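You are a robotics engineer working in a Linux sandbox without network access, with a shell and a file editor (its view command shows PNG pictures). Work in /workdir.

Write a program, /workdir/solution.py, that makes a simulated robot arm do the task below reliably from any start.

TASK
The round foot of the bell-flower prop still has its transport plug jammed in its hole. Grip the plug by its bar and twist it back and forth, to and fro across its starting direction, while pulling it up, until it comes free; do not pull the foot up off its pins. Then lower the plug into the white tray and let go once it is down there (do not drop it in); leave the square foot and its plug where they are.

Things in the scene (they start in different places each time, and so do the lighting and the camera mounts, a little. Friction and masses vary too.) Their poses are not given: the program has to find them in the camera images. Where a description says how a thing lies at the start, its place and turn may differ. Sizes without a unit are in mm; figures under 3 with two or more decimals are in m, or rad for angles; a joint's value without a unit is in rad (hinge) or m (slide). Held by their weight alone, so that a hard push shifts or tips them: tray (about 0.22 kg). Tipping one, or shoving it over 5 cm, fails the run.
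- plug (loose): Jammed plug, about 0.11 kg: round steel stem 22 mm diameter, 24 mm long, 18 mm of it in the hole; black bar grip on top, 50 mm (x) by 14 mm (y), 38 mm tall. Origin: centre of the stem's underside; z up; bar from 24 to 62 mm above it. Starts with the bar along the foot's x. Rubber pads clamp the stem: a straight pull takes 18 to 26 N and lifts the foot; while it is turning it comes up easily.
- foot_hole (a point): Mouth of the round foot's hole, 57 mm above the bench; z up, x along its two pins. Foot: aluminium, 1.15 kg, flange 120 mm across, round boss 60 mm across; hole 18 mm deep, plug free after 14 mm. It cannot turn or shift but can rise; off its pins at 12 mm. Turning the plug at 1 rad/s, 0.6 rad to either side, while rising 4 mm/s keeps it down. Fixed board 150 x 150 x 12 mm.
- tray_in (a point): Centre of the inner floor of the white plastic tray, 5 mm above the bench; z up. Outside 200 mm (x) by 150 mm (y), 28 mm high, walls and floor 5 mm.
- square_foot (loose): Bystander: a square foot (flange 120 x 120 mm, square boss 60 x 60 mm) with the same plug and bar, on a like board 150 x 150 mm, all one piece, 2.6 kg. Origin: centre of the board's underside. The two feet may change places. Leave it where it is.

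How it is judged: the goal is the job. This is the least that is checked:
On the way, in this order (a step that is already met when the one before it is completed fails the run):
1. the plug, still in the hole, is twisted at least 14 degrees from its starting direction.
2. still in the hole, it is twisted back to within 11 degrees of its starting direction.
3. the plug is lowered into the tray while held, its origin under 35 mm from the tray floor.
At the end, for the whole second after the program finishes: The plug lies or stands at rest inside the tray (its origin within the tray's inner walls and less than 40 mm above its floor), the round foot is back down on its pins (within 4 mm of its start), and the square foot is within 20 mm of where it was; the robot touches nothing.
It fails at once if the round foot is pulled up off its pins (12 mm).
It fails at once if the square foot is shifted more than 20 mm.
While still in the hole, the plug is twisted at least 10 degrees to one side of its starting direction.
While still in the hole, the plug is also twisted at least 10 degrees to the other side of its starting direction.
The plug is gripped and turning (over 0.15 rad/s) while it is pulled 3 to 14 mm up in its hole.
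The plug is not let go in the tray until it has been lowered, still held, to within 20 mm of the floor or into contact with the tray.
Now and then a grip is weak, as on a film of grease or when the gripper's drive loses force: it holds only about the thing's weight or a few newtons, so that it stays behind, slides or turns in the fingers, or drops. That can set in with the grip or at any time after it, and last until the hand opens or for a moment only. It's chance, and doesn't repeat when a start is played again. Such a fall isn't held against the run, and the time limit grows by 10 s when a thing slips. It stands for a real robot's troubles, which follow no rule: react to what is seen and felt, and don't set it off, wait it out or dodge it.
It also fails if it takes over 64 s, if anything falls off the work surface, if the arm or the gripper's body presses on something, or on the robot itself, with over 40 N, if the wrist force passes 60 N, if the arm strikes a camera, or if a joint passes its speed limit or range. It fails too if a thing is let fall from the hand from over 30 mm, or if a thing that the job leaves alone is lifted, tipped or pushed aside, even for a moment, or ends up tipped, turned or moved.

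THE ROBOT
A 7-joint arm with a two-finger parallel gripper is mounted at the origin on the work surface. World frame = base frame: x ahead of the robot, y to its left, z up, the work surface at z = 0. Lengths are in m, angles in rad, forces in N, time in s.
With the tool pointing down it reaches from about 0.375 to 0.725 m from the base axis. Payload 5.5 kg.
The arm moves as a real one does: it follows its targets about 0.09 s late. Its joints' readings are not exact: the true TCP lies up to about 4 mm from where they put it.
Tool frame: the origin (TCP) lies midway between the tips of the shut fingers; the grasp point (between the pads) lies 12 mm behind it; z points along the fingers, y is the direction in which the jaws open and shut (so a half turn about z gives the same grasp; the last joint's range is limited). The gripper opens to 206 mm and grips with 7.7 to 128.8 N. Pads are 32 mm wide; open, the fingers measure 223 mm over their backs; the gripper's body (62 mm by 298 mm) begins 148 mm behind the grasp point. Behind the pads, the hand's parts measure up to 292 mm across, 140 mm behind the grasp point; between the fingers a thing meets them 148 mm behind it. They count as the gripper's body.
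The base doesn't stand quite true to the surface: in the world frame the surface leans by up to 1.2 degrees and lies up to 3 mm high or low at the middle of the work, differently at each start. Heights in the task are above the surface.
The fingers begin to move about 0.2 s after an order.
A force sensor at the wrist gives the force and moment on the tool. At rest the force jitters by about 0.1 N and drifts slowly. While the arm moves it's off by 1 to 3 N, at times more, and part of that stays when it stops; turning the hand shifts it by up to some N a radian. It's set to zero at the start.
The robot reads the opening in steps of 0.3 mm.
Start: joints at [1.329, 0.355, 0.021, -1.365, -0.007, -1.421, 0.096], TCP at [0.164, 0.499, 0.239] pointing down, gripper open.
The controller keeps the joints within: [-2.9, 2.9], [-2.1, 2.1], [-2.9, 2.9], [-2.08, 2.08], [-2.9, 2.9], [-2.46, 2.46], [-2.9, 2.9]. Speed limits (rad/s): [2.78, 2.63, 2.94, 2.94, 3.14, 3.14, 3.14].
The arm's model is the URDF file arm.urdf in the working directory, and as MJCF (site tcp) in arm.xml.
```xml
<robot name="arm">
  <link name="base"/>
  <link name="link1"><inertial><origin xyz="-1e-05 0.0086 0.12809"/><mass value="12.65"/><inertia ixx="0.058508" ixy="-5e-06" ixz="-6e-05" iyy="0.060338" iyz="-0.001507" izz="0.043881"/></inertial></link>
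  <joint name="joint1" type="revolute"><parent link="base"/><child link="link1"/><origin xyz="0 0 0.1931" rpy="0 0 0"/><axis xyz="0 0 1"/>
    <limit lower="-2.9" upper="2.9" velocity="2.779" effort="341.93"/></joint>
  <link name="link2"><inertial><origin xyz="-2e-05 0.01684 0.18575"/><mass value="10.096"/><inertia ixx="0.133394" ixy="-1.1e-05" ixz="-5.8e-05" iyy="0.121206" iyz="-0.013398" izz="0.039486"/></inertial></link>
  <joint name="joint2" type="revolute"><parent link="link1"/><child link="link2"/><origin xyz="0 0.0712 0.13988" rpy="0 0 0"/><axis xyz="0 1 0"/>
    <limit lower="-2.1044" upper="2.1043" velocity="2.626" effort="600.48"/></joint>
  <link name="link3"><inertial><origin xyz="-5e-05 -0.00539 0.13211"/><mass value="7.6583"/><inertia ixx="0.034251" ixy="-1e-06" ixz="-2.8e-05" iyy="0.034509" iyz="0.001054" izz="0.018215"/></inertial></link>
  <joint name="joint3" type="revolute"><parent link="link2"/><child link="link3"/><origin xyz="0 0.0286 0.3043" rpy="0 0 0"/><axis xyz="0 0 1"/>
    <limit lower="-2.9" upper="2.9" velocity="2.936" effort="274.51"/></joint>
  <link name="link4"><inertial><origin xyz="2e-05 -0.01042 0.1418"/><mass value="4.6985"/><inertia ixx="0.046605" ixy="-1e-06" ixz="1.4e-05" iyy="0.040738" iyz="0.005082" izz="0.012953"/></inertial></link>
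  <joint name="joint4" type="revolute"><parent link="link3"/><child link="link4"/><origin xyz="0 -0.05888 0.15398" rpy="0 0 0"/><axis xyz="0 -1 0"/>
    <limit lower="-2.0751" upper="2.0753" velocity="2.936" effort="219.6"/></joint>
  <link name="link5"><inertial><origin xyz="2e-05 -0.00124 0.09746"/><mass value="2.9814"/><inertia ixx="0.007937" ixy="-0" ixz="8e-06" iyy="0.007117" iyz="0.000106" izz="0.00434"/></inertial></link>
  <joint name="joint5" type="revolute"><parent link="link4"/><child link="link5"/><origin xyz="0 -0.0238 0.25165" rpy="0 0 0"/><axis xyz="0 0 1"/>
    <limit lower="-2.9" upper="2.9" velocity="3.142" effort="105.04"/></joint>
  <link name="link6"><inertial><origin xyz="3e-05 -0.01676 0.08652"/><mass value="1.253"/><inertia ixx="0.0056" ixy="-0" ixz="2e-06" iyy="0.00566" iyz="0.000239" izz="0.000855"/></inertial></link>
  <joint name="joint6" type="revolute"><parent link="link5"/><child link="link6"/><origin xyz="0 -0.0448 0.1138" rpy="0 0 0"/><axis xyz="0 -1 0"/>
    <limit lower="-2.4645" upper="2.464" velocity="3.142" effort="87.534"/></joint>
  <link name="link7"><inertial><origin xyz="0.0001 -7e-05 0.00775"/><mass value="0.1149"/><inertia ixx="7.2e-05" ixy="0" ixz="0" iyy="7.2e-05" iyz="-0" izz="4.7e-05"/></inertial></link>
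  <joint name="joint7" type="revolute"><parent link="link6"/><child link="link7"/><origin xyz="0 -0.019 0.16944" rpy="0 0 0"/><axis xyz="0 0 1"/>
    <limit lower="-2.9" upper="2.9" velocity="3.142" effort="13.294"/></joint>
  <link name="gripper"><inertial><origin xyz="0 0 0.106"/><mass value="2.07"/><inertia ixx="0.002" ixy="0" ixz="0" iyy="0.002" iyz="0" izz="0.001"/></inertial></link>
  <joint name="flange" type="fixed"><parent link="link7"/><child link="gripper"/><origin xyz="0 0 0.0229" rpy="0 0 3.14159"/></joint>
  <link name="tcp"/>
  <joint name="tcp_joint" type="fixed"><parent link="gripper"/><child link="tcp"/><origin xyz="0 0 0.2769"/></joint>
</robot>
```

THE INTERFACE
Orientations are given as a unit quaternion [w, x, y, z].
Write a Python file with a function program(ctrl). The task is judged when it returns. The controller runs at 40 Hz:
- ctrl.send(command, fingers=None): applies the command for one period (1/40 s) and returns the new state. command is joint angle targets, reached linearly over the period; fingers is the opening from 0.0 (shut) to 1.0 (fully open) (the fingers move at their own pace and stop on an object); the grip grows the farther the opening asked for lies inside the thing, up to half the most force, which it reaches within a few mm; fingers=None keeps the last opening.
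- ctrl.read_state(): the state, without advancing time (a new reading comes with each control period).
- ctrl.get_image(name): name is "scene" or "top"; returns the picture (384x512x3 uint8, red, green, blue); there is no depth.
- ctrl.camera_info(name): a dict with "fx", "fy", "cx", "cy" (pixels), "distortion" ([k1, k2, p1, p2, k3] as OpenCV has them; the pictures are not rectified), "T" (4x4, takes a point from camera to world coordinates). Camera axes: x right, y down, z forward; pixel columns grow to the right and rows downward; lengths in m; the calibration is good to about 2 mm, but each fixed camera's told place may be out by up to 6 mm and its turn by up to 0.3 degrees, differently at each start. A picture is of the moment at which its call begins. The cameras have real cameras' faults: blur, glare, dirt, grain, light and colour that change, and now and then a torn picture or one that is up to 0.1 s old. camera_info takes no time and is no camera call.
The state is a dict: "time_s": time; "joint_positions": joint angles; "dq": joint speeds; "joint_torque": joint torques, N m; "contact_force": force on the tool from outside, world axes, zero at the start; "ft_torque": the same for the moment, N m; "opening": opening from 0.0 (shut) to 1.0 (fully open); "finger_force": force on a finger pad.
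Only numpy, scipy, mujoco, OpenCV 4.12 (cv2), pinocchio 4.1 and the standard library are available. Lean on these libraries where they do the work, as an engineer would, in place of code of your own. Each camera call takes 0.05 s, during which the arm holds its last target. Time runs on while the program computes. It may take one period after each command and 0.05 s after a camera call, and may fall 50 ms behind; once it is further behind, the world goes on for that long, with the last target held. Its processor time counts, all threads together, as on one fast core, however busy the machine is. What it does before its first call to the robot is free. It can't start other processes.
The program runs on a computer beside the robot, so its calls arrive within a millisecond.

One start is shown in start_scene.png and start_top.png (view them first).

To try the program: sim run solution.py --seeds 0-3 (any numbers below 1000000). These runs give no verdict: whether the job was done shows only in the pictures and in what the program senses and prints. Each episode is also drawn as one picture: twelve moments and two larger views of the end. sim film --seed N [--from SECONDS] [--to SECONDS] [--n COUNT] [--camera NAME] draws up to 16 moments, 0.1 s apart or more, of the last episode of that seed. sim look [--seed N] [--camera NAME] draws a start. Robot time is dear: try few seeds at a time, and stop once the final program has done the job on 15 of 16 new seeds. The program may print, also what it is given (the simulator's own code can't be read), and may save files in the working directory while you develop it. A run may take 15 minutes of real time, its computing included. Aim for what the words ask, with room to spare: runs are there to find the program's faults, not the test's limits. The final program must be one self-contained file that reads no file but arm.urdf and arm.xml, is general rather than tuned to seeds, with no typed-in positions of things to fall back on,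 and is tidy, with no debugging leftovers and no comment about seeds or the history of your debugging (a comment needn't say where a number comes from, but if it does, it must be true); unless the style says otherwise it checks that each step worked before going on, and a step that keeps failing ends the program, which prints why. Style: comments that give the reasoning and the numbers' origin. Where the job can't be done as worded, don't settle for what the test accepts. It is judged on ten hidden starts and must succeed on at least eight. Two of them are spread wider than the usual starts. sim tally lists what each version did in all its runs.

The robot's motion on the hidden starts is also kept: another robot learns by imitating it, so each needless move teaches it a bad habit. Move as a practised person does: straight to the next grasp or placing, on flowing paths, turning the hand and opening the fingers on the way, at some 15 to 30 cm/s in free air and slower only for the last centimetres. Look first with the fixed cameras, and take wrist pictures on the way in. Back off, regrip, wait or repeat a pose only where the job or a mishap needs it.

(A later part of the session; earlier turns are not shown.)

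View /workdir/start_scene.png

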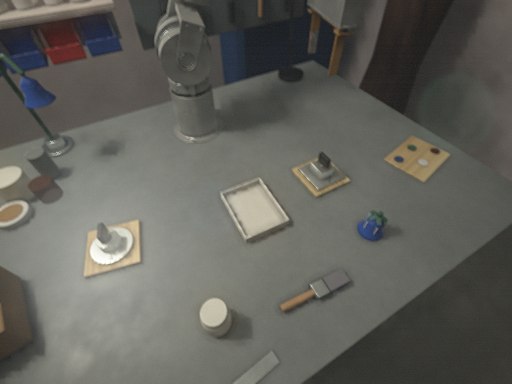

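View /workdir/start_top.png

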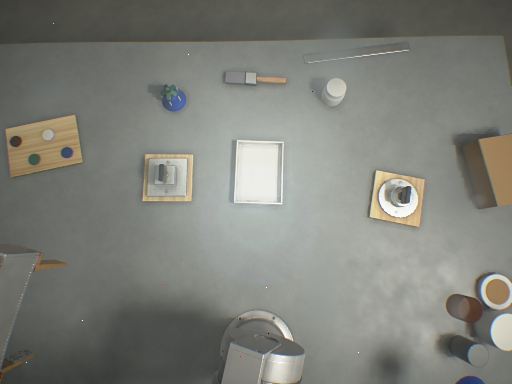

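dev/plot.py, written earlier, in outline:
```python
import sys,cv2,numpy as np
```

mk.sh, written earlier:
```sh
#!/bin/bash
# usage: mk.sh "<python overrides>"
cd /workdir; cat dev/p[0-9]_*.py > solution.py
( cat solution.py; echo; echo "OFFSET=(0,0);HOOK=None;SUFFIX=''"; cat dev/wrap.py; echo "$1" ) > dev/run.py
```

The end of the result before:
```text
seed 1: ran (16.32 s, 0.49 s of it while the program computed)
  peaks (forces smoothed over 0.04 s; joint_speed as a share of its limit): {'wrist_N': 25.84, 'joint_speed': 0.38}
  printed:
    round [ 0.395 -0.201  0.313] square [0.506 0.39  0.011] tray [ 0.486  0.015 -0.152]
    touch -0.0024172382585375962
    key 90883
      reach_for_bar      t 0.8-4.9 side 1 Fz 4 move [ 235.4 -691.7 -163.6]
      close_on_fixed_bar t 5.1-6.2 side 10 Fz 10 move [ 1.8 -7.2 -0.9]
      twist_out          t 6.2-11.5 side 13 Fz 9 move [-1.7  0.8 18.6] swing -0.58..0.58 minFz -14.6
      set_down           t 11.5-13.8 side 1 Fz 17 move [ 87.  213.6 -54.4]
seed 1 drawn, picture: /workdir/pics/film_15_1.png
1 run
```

```bash
cd /workdir; python3 dev/plot.py data/log_90883.npy 4.8 11.6;  cp dev/out/plot.png dev/out/plot2.png; python3 dev/plot.py data/log_90883.npy 11.3 16
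```

View /workdir/dev/out/plot2.png

View /workdir/dev/out/plot.png

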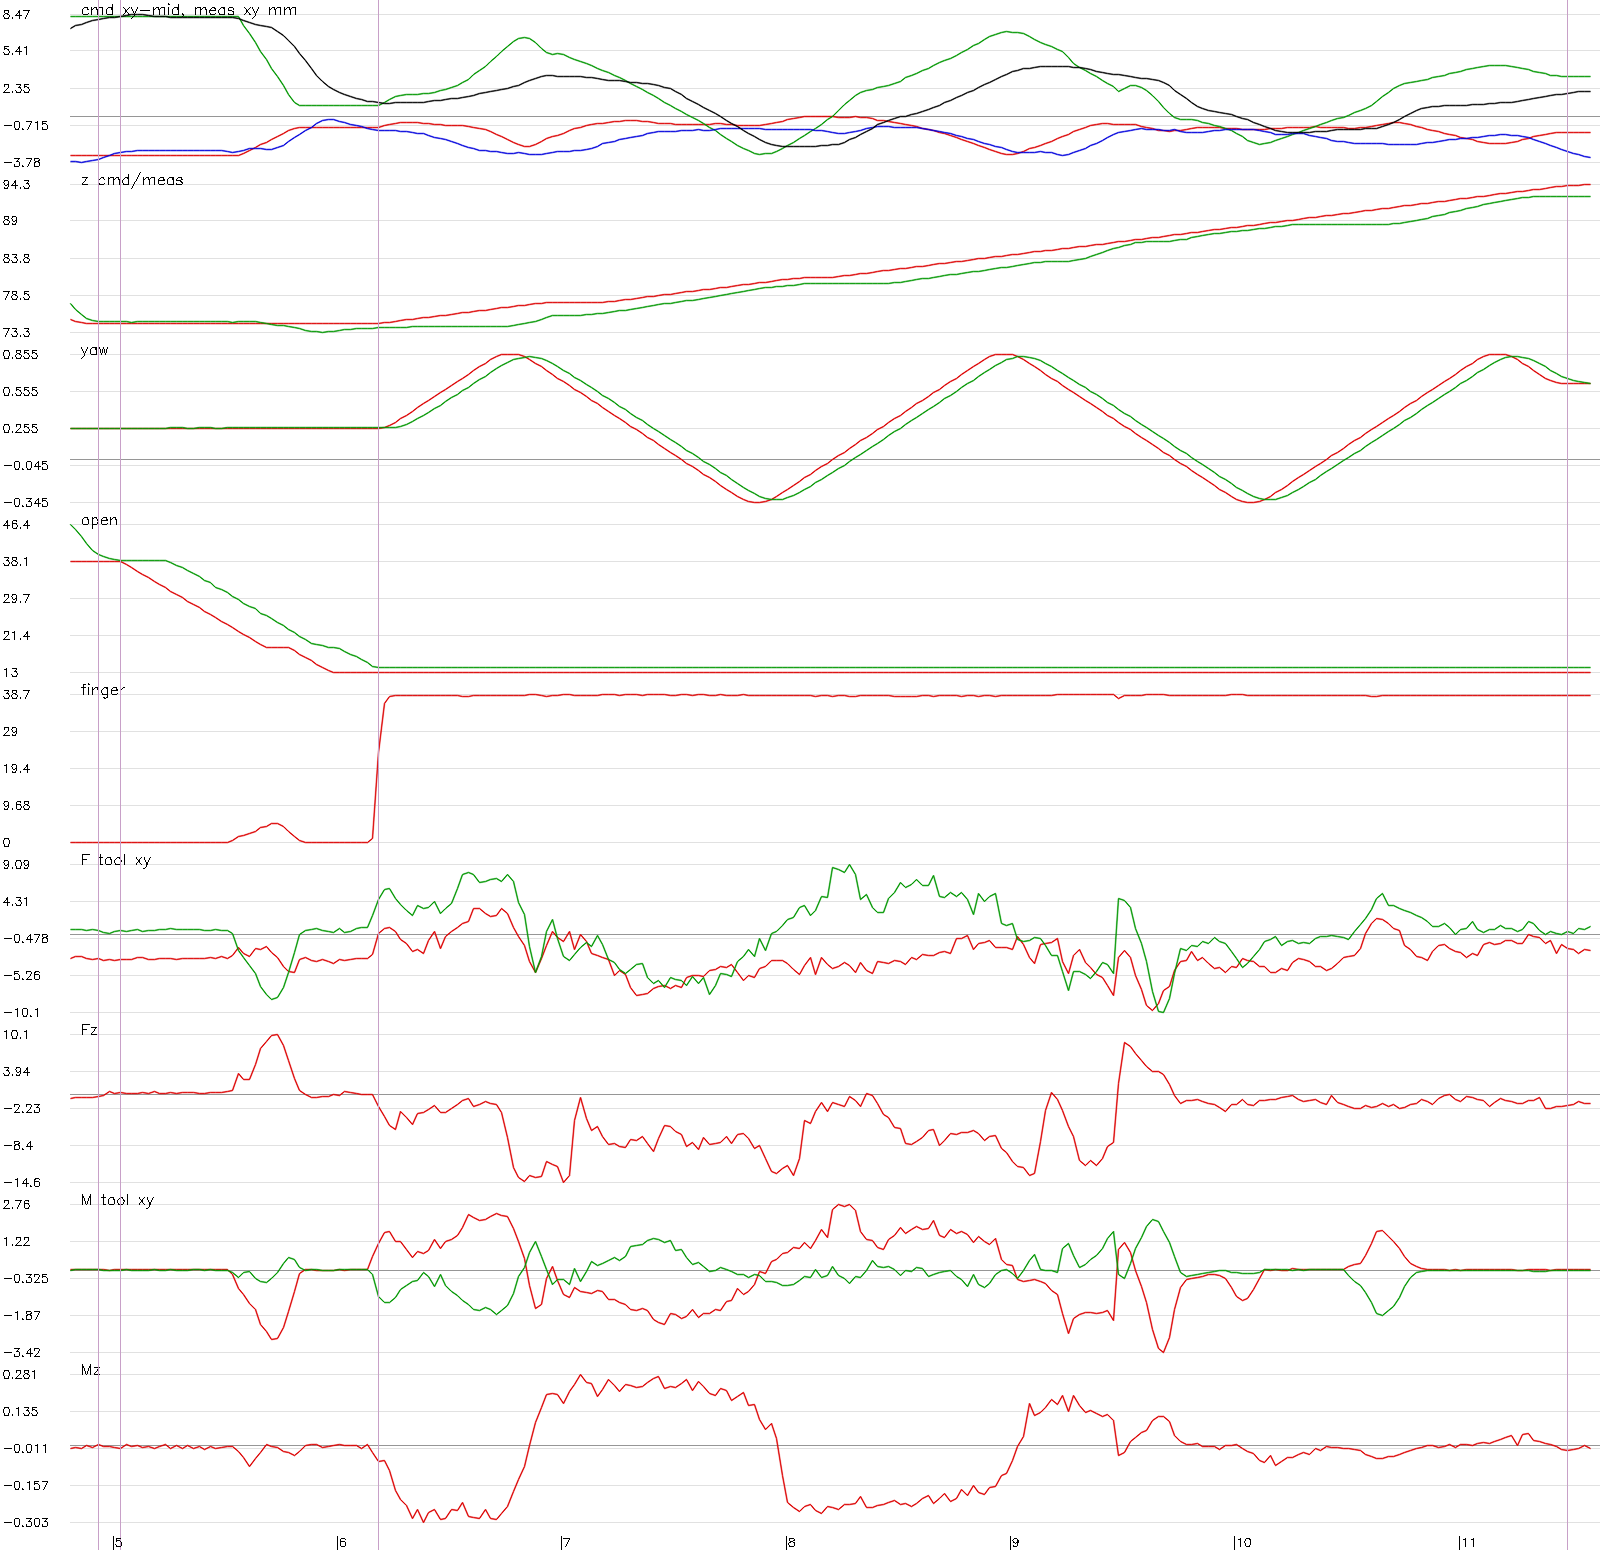

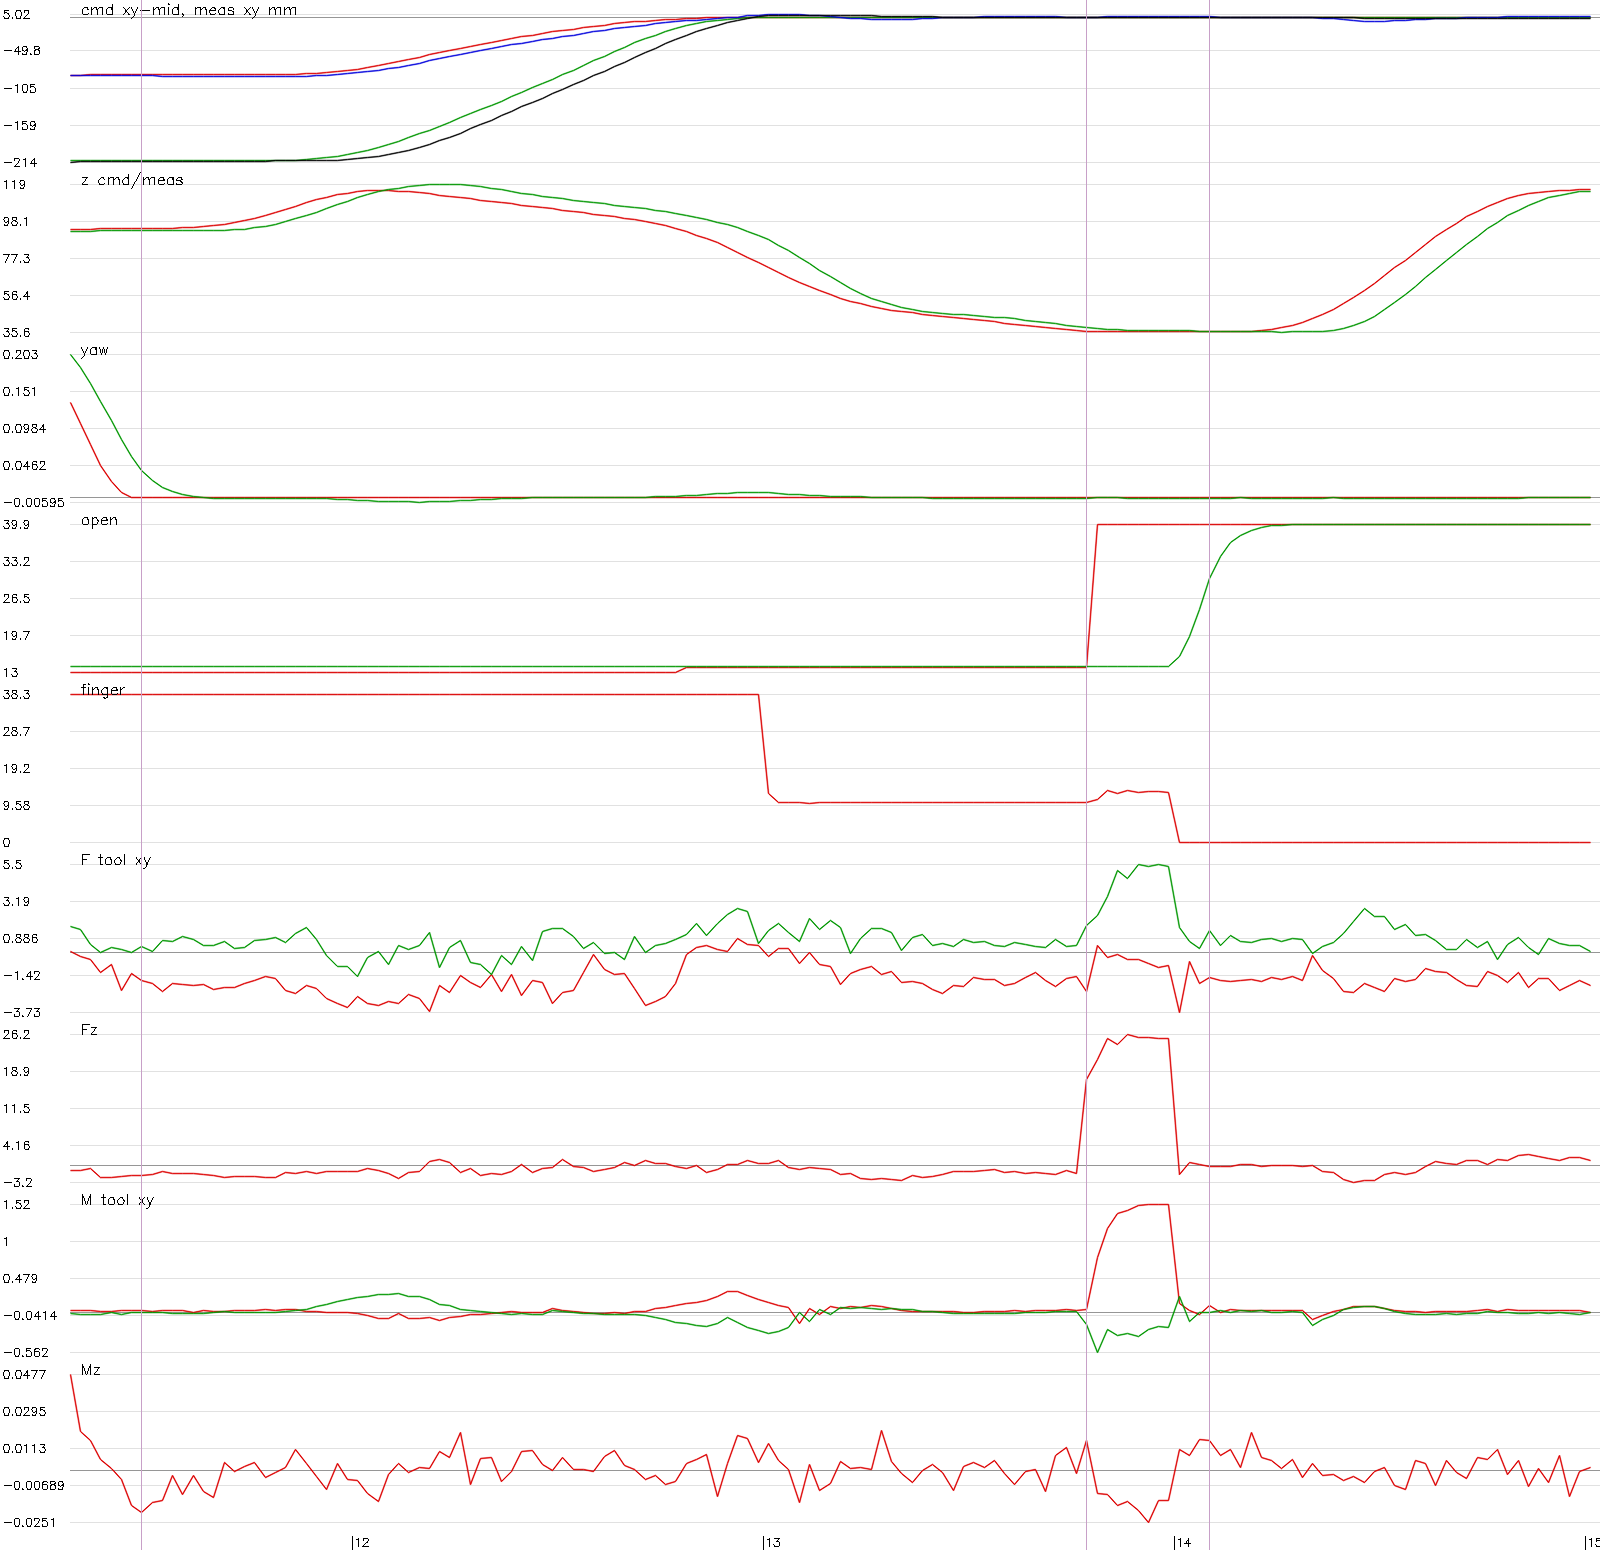

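```bash
cd /workdir; dev/mk.sh ""; sim run dev/run.py --seeds 2-9
```

```text
seed 2: ran (14.96 s, 0.53 s of it while the program computed)
  peaks (forces smoothed over 0.04 s; joint_speed as a share of its limit): {'wrist_N': 20.08, 'joint_speed': 0.39}
  printed:
    round [ 0.403  0.387 -0.275] square [ 0.533 -0.284 -0.177] tray [0.657 0.031 0.191]
    touch -0.0003848483924727905
    key 62498
      reach_for_bar      t 0.9-3.3 side 1 Fz 2 move [ 240.1 -111.9 -159.9]
      close_on_fixed_bar t 3.4-4.4 side 9 Fz 5 move [-4.1 -8.2 -1.1]
      twist_out          t 4.5-9.4 side 15 Fz 20 move [-1.3  0.4 18.1] swing -0.59..0.58 minFz -14.0
      set_down           t 9.5-12.4 side 2 Fz 13 move [ 258.9 -349.1  -56.1]
seed 3: ran (17.32 s, 0.5 s of it while the program computed)
  peaks (forces smoothed over 0.04 s; joint_speed as a share of its limit): {'wrist_N': 19.56, 'joint_speed': 0.38}
  printed:
    round [ 0.509 -0.348  0.056] square [ 0.426  0.309 -0.22 ] tray [ 0.602  0.127 -0.084]
    touch 0.002377881264290116
    key 95443
      reach_for_bar      t 0.8-5.8 side 1 Fz 2 move [ 345.1 -847.2 -164.4]
      close_on_fixed_bar t 5.9-6.9 side 7 Fz 7 move [-1.5  4.7 -3.3]
      twist_out          t 7.0-11.8 side 9 Fz 12 move [-0.1 -1.  19.8] swing -0.58..0.58 minFz -14.2
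      set_down           t 11.8-14.8 side 1 Fz 6 move [ 95.1 472.3 -49.4]
seed 4: ran (15.17 s, 0.5 s of it while the program computed)
  peaks (forces smoothed over 0.04 s; joint_speed as a share of its limit): {'wrist_N': 19.77, 'joint_speed': 0.39}
  printed:
    round [ 0.495  0.245 -0.3  ] square [ 0.495 -0.334 -0.446] tray [0.617 0.042 0.183]
    touch 0.00011393661097530705
    key 43865
      reach_for_bar      t 0.8-3.5 side 1 Fz 2 move [ 331.3 -254.1 -160.8]
      close_on_fixed_bar t 3.6-4.7 side 5 Fz 5 move [0.1 0.4 0. ]
      twist_out          t 4.7-10.4 side 6 Fz 6 move [-0.1 -0.8 18.6] swing -0.58..0.59 minFz -13.6
      set_down           t 10.4-12.7 side 2 Fz 22 move [ 122.5 -202.7  -53.8]
seed 5: ran (17.75 s, 0.5 s of it while the program computed)
  peaks (forces smoothed over 0.04 s; joint_speed as a share of its limit): {'wrist_N': 28.03, 'joint_speed': 0.39}
  printed:
    round [ 0.504 -0.443 -0.15 ] square [ 0.548  0.324 -0.572] tray [ 0.581 -0.032 -0.048]
    touch 0.00023081040501909955
    key 94754
      reach_for_bar      t 0.8-6.2 side 1 Fz 3 move [ 340.2 -941.8 -169.8]
      close_on_fixed_bar t 6.4-7.4 side 9 Fz 39 move [-0.2  3.7 -2.5]
      twist_out          t 7.4-12.3 side 12 Fz 34 move [ 0.6 -0.7 18.4] swing -0.58..0.58 minFz -14.7
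      set_down           t 12.3-15.2 side 2 Fz 26 move [ 77.5 408.1 -45.8]
seed 6: ran (14.19 s, 0.49 s of it while the program computed)
  peaks (forces smoothed over 0.04 s; joint_speed as a share of its limit): {'wrist_N': 34.77, 'joint_speed': 0.38}
  printed:
    round [ 0.453  0.276 -0.095] square [ 0.505 -0.319 -0.013] tray [ 0.585  0.042 -0.179]
    touch -0.0017962252256097863
    key 33343
      reach_for_bar      t 0.8-3.3 side 1 Fz 2 move [ 290.  -223.4 -161.9]
      close_on_fixed_bar t 3.5-4.5 side 8 Fz 19 move [-0.5 -1.1 -0.4]
      twist_out          t 4.5-9.2 side 10 Fz 38 move [ 0.5  0.2 18.6] swing -0.58..0.58 minFz -14.7
      set_down           t 9.3-11.7 side 3 Fz 17 move [ 132.1 -232.7  -55.3]
seed 7: ran (16.02 s, 0.53 s of it while the program computed)
  peaks (forces smoothed over 0.04 s; joint_speed as a share of its limit): {'wrist_N': 26.86, 'joint_speed': 0.38}
  printed:
    round [ 0.48  -0.273 -0.189] square [0.516 0.372 0.001] tray [ 0.434 -0.073  0.204]
    touch 0.0013396002250479627
    key 47308
      reach_for_bar      t 0.8-5.4 side 1 Fz 2 move [ 315.9 -772.7 -165.2]
      close_on_fixed_bar t 5.5-6.5 side 8 Fz 11 move [-0.2  0.6 -0.2]
      twist_out          t 6.6-11.4 side 13 Fz 20 move [ 0.2  1.6 18.5] swing -0.58..0.58 minFz -14.3
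      set_down           t 11.4-13.5 side 2 Fz 9 move [-44.8 199.5 -49.7]
seed 8: ran (14.99 s, 0.52 s of it while the program computed)
  peaks (forces smoothed over 0.04 s; joint_speed as a share of its limit): {'wrist_N': 20.36, 'joint_speed': 0.38}
  printed:
    round [0.472 0.383 0.193] square [ 0.52  -0.323  0.052] tray [ 0.442 -0.013 -0.102]
    touch -0.0003617971920812785
    key 94017
      reach_for_bar      t 0.8-3.2 side 1 Fz 2 move [ 308.5 -116.2 -164.7]
      close_on_fixed_bar t 3.3-4.4 side 9 Fz 9 move [-0.9  1.3 -0.3]
      twist_out          t 4.4-9.6 side 14 Fz 13 move [ 0.5 -0.  18.4] swing -0.58..0.58 minFz -13.6
      set_down           t 9.6-12.5 side 4 Fz 18 move [ -29.1 -397.4  -52. ]
seed 9: ran (18.32 s, 0.62 s of it while the program computed)
  peaks (forces smoothed over 0.04 s; joint_speed as a share of its limit): {'wrist_N': 33.91, 'joint_speed': 0.39}
  printed:
    round [ 0.617 -0.364  0.198] square [0.494 0.326 0.527] tray [ 0.61   0.047 -0.079]
    touch -0.0015152540348137566
    key 57394
      reach_for_bar      t 0.9-6.1 side 1 Fz 2 move [ 453.  -863.8 -160.9]
      close_on_fixed_bar t 6.2-7.3 side 9 Fz 19 move [-0.2  0.7 -0.3]
      twist_out          t 7.3-12.8 side 6 Fz 37 move [-0.4  0.  19.2] swing -0.58..0.58 minFz -14.8
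      set_down           t 12.9-15.8 side 5 Fz 25 move [ -5.7 410.9 -56.9]
seed 2 drawn, picture: /workdir/pics/film_23_2.png
seed 3 drawn, picture: /workdir/pics/film_23_3.png
seed 4 drawn, picture: /workdir/pics/film_23_4.png
seed 5 drawn, picture: /workdir/pics/film_23_5.png
seed 6 drawn, picture: /workdir/pics/film_23_6.png
seed 7 drawn, picture: /workdir/pics/film_23_7.png
seed 8 drawn, picture: /workdir/pics/film_23_8.png
seed 9 drawn, picture: /workdir/pics/film_23_9.png
8 run
```

```bash
cd /workdir; python3 dev/plot.py data/log_94754.npy 5.7 9;  cp dev/out/plot.png dev/out/plot2.png; python3 dev/plot.py data/log_33343.npy 2.9 6.2
```

View /workdir/dev/out/plot2.png

View /workdir/dev/out/plot.png

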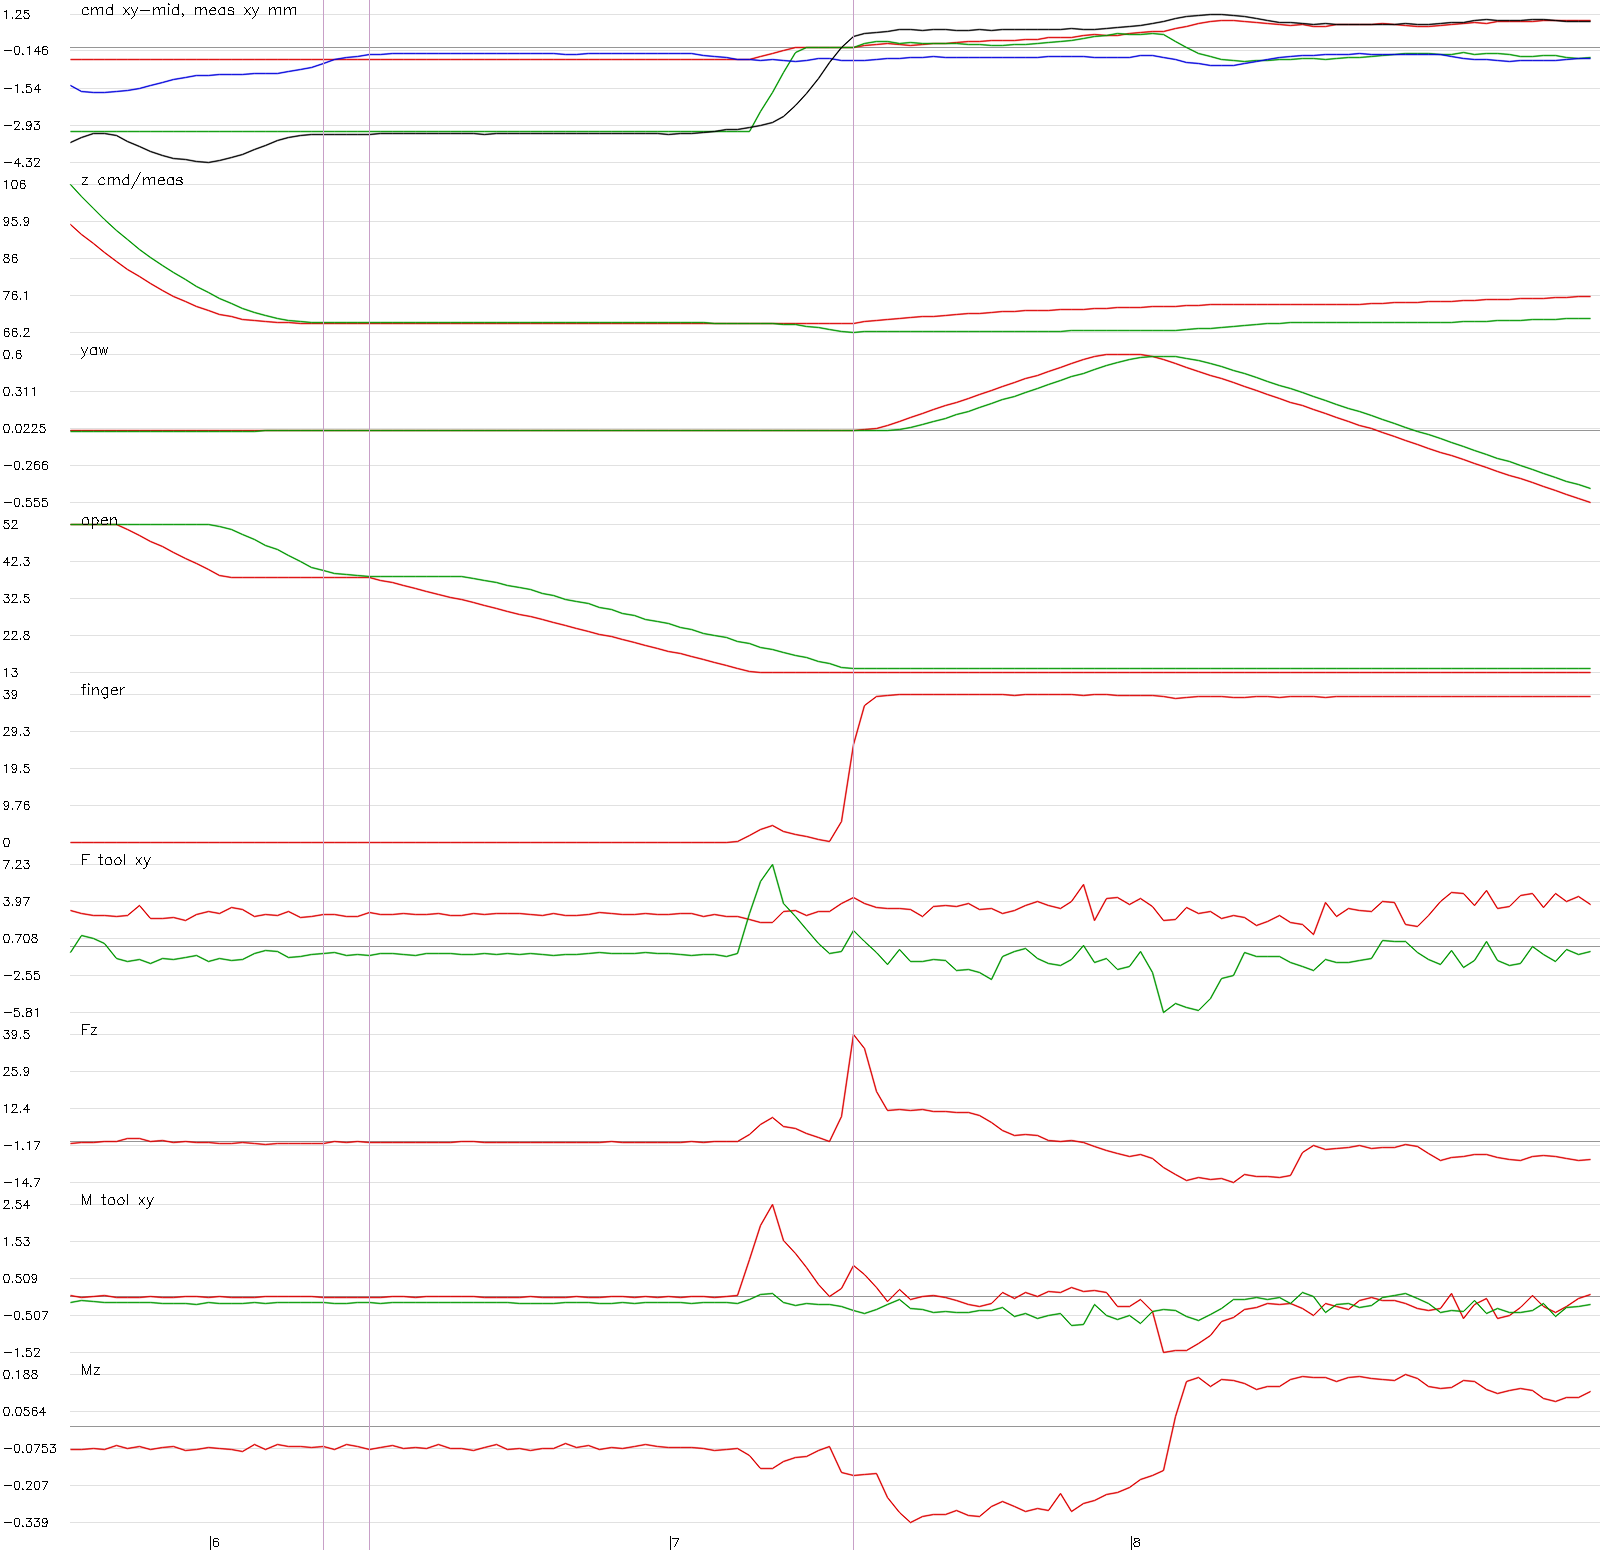

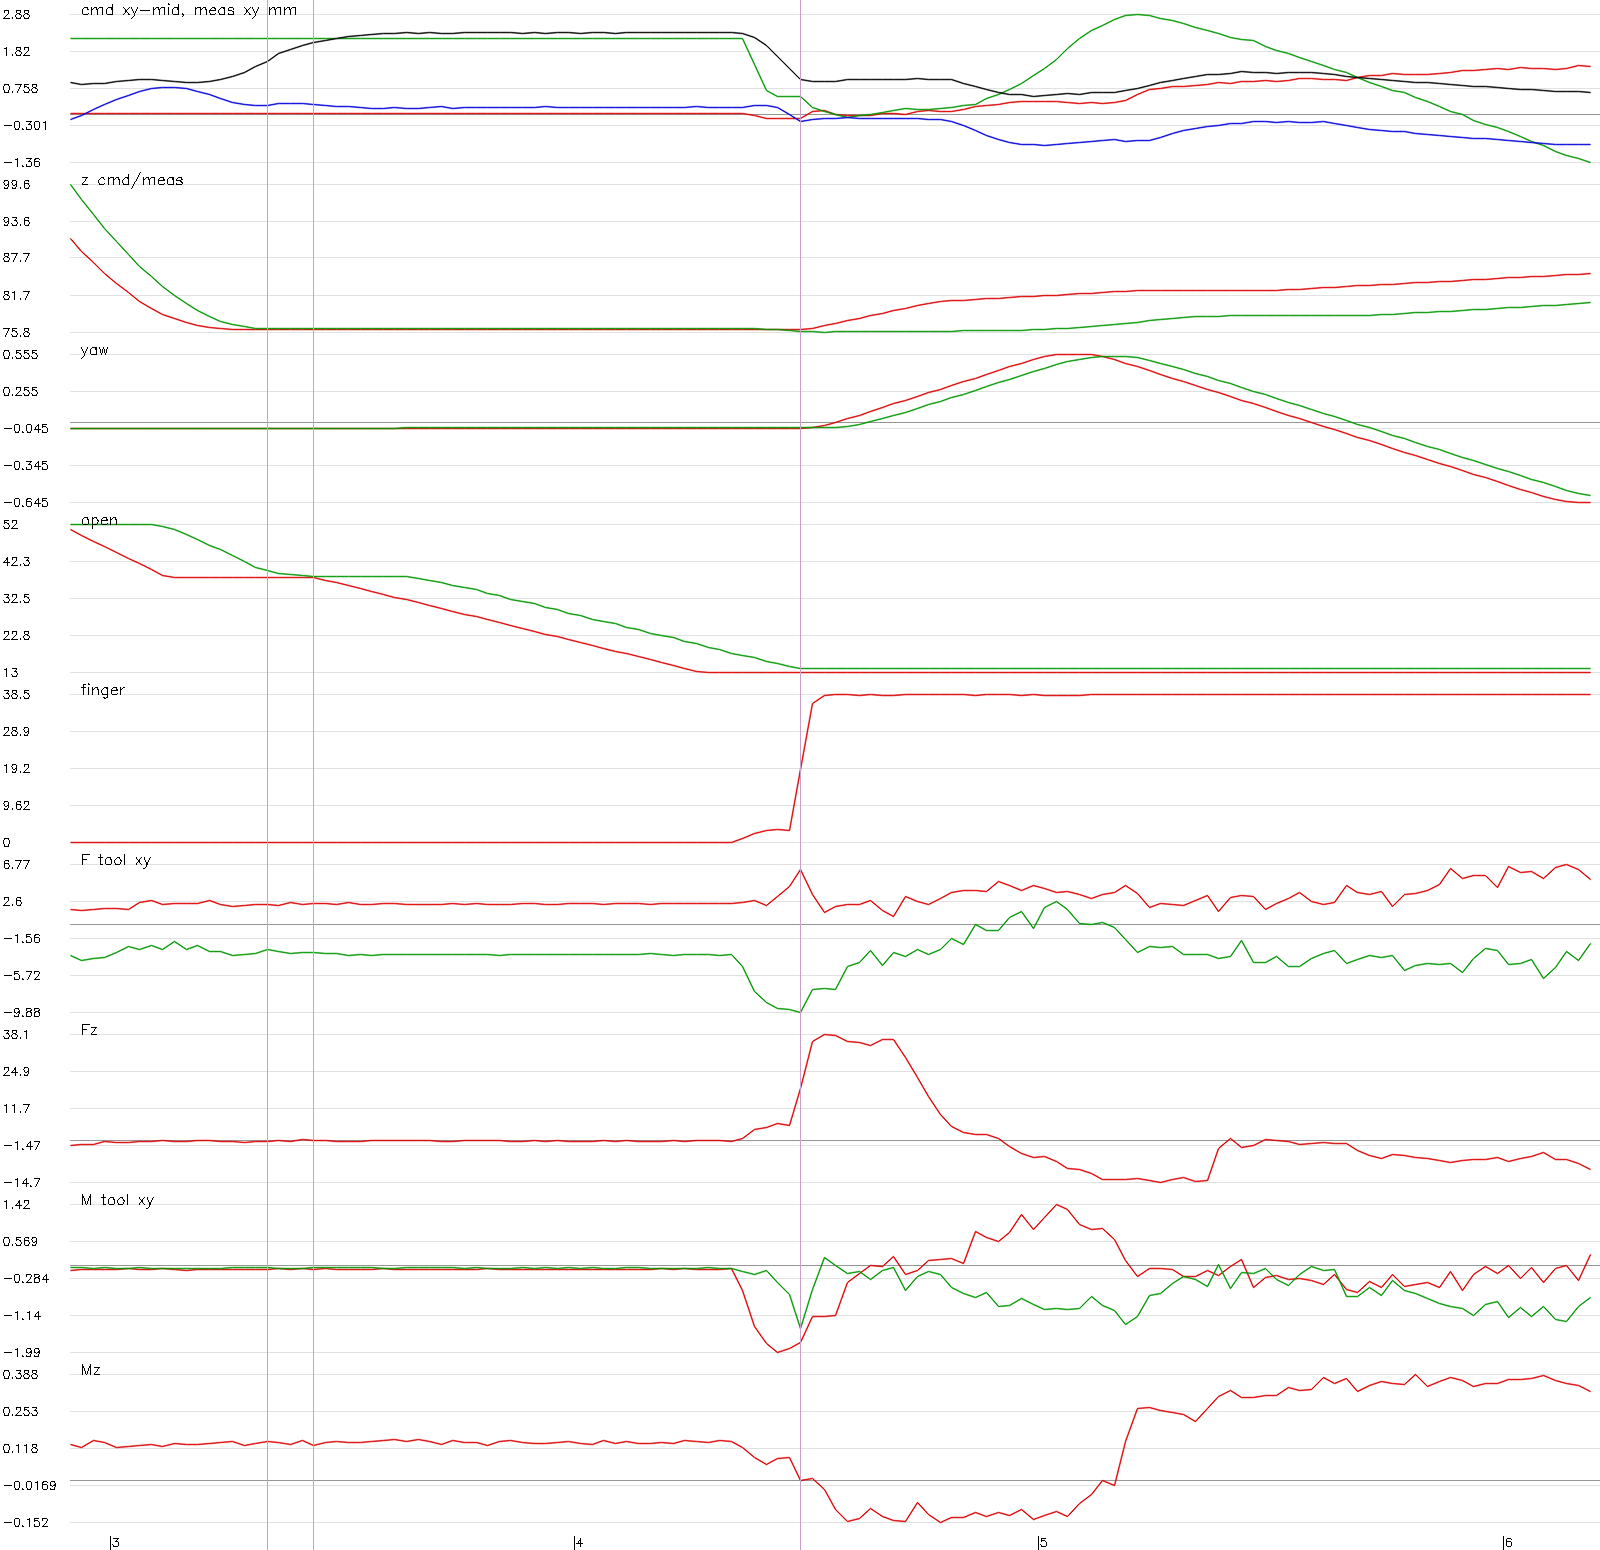

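```bash
cd /workdir; cat > dev/drag.py <<'E'
import sys,glob; sys.path.insert(0,'dev')
from plot import *
tw=sum(map(ord,'twist_out'))
fs=sys.argv[1:] or sorted(glob.glob('data/log_[0-9]*.npy'))
ims=[]
for f in fs:
    L=np.load(f);i=np.nonzero(L[:,1]==tw)[0];z=np.median(L[i[0]-25:i[0]-18,13:19],0);l=L[i]
    w=np.gradient(l[:,10])*40
    plot(l[:,0],[(f[-9:-4]+' drag, -pull/50, rise*20, side/50',np.c_[-np.sign(w)*(l[:,18]-z[5])*(abs(w)>.9),(l[:,15]-z[2]).clip(-20,10)/50,(l[:,9]-l[0,9])*20,np.hypot(l[:,16]-z[3],l[:,17]-z[4])/.29/50])],l[:,1],'dev/out/t.png',W=800,H=240)
    ims.append(cv2.imread('dev/out/t.png'))
if len(ims)%2: ims.append(ims[0]*0)
cv2.imwrite('dev/out/plot.png',np.vstack([np.hstack(ims[i:i+2]) for i in range(0,len(ims),2)]))
E
python3 dev/drag.py
```

View /workdir/dev/out/plot.png

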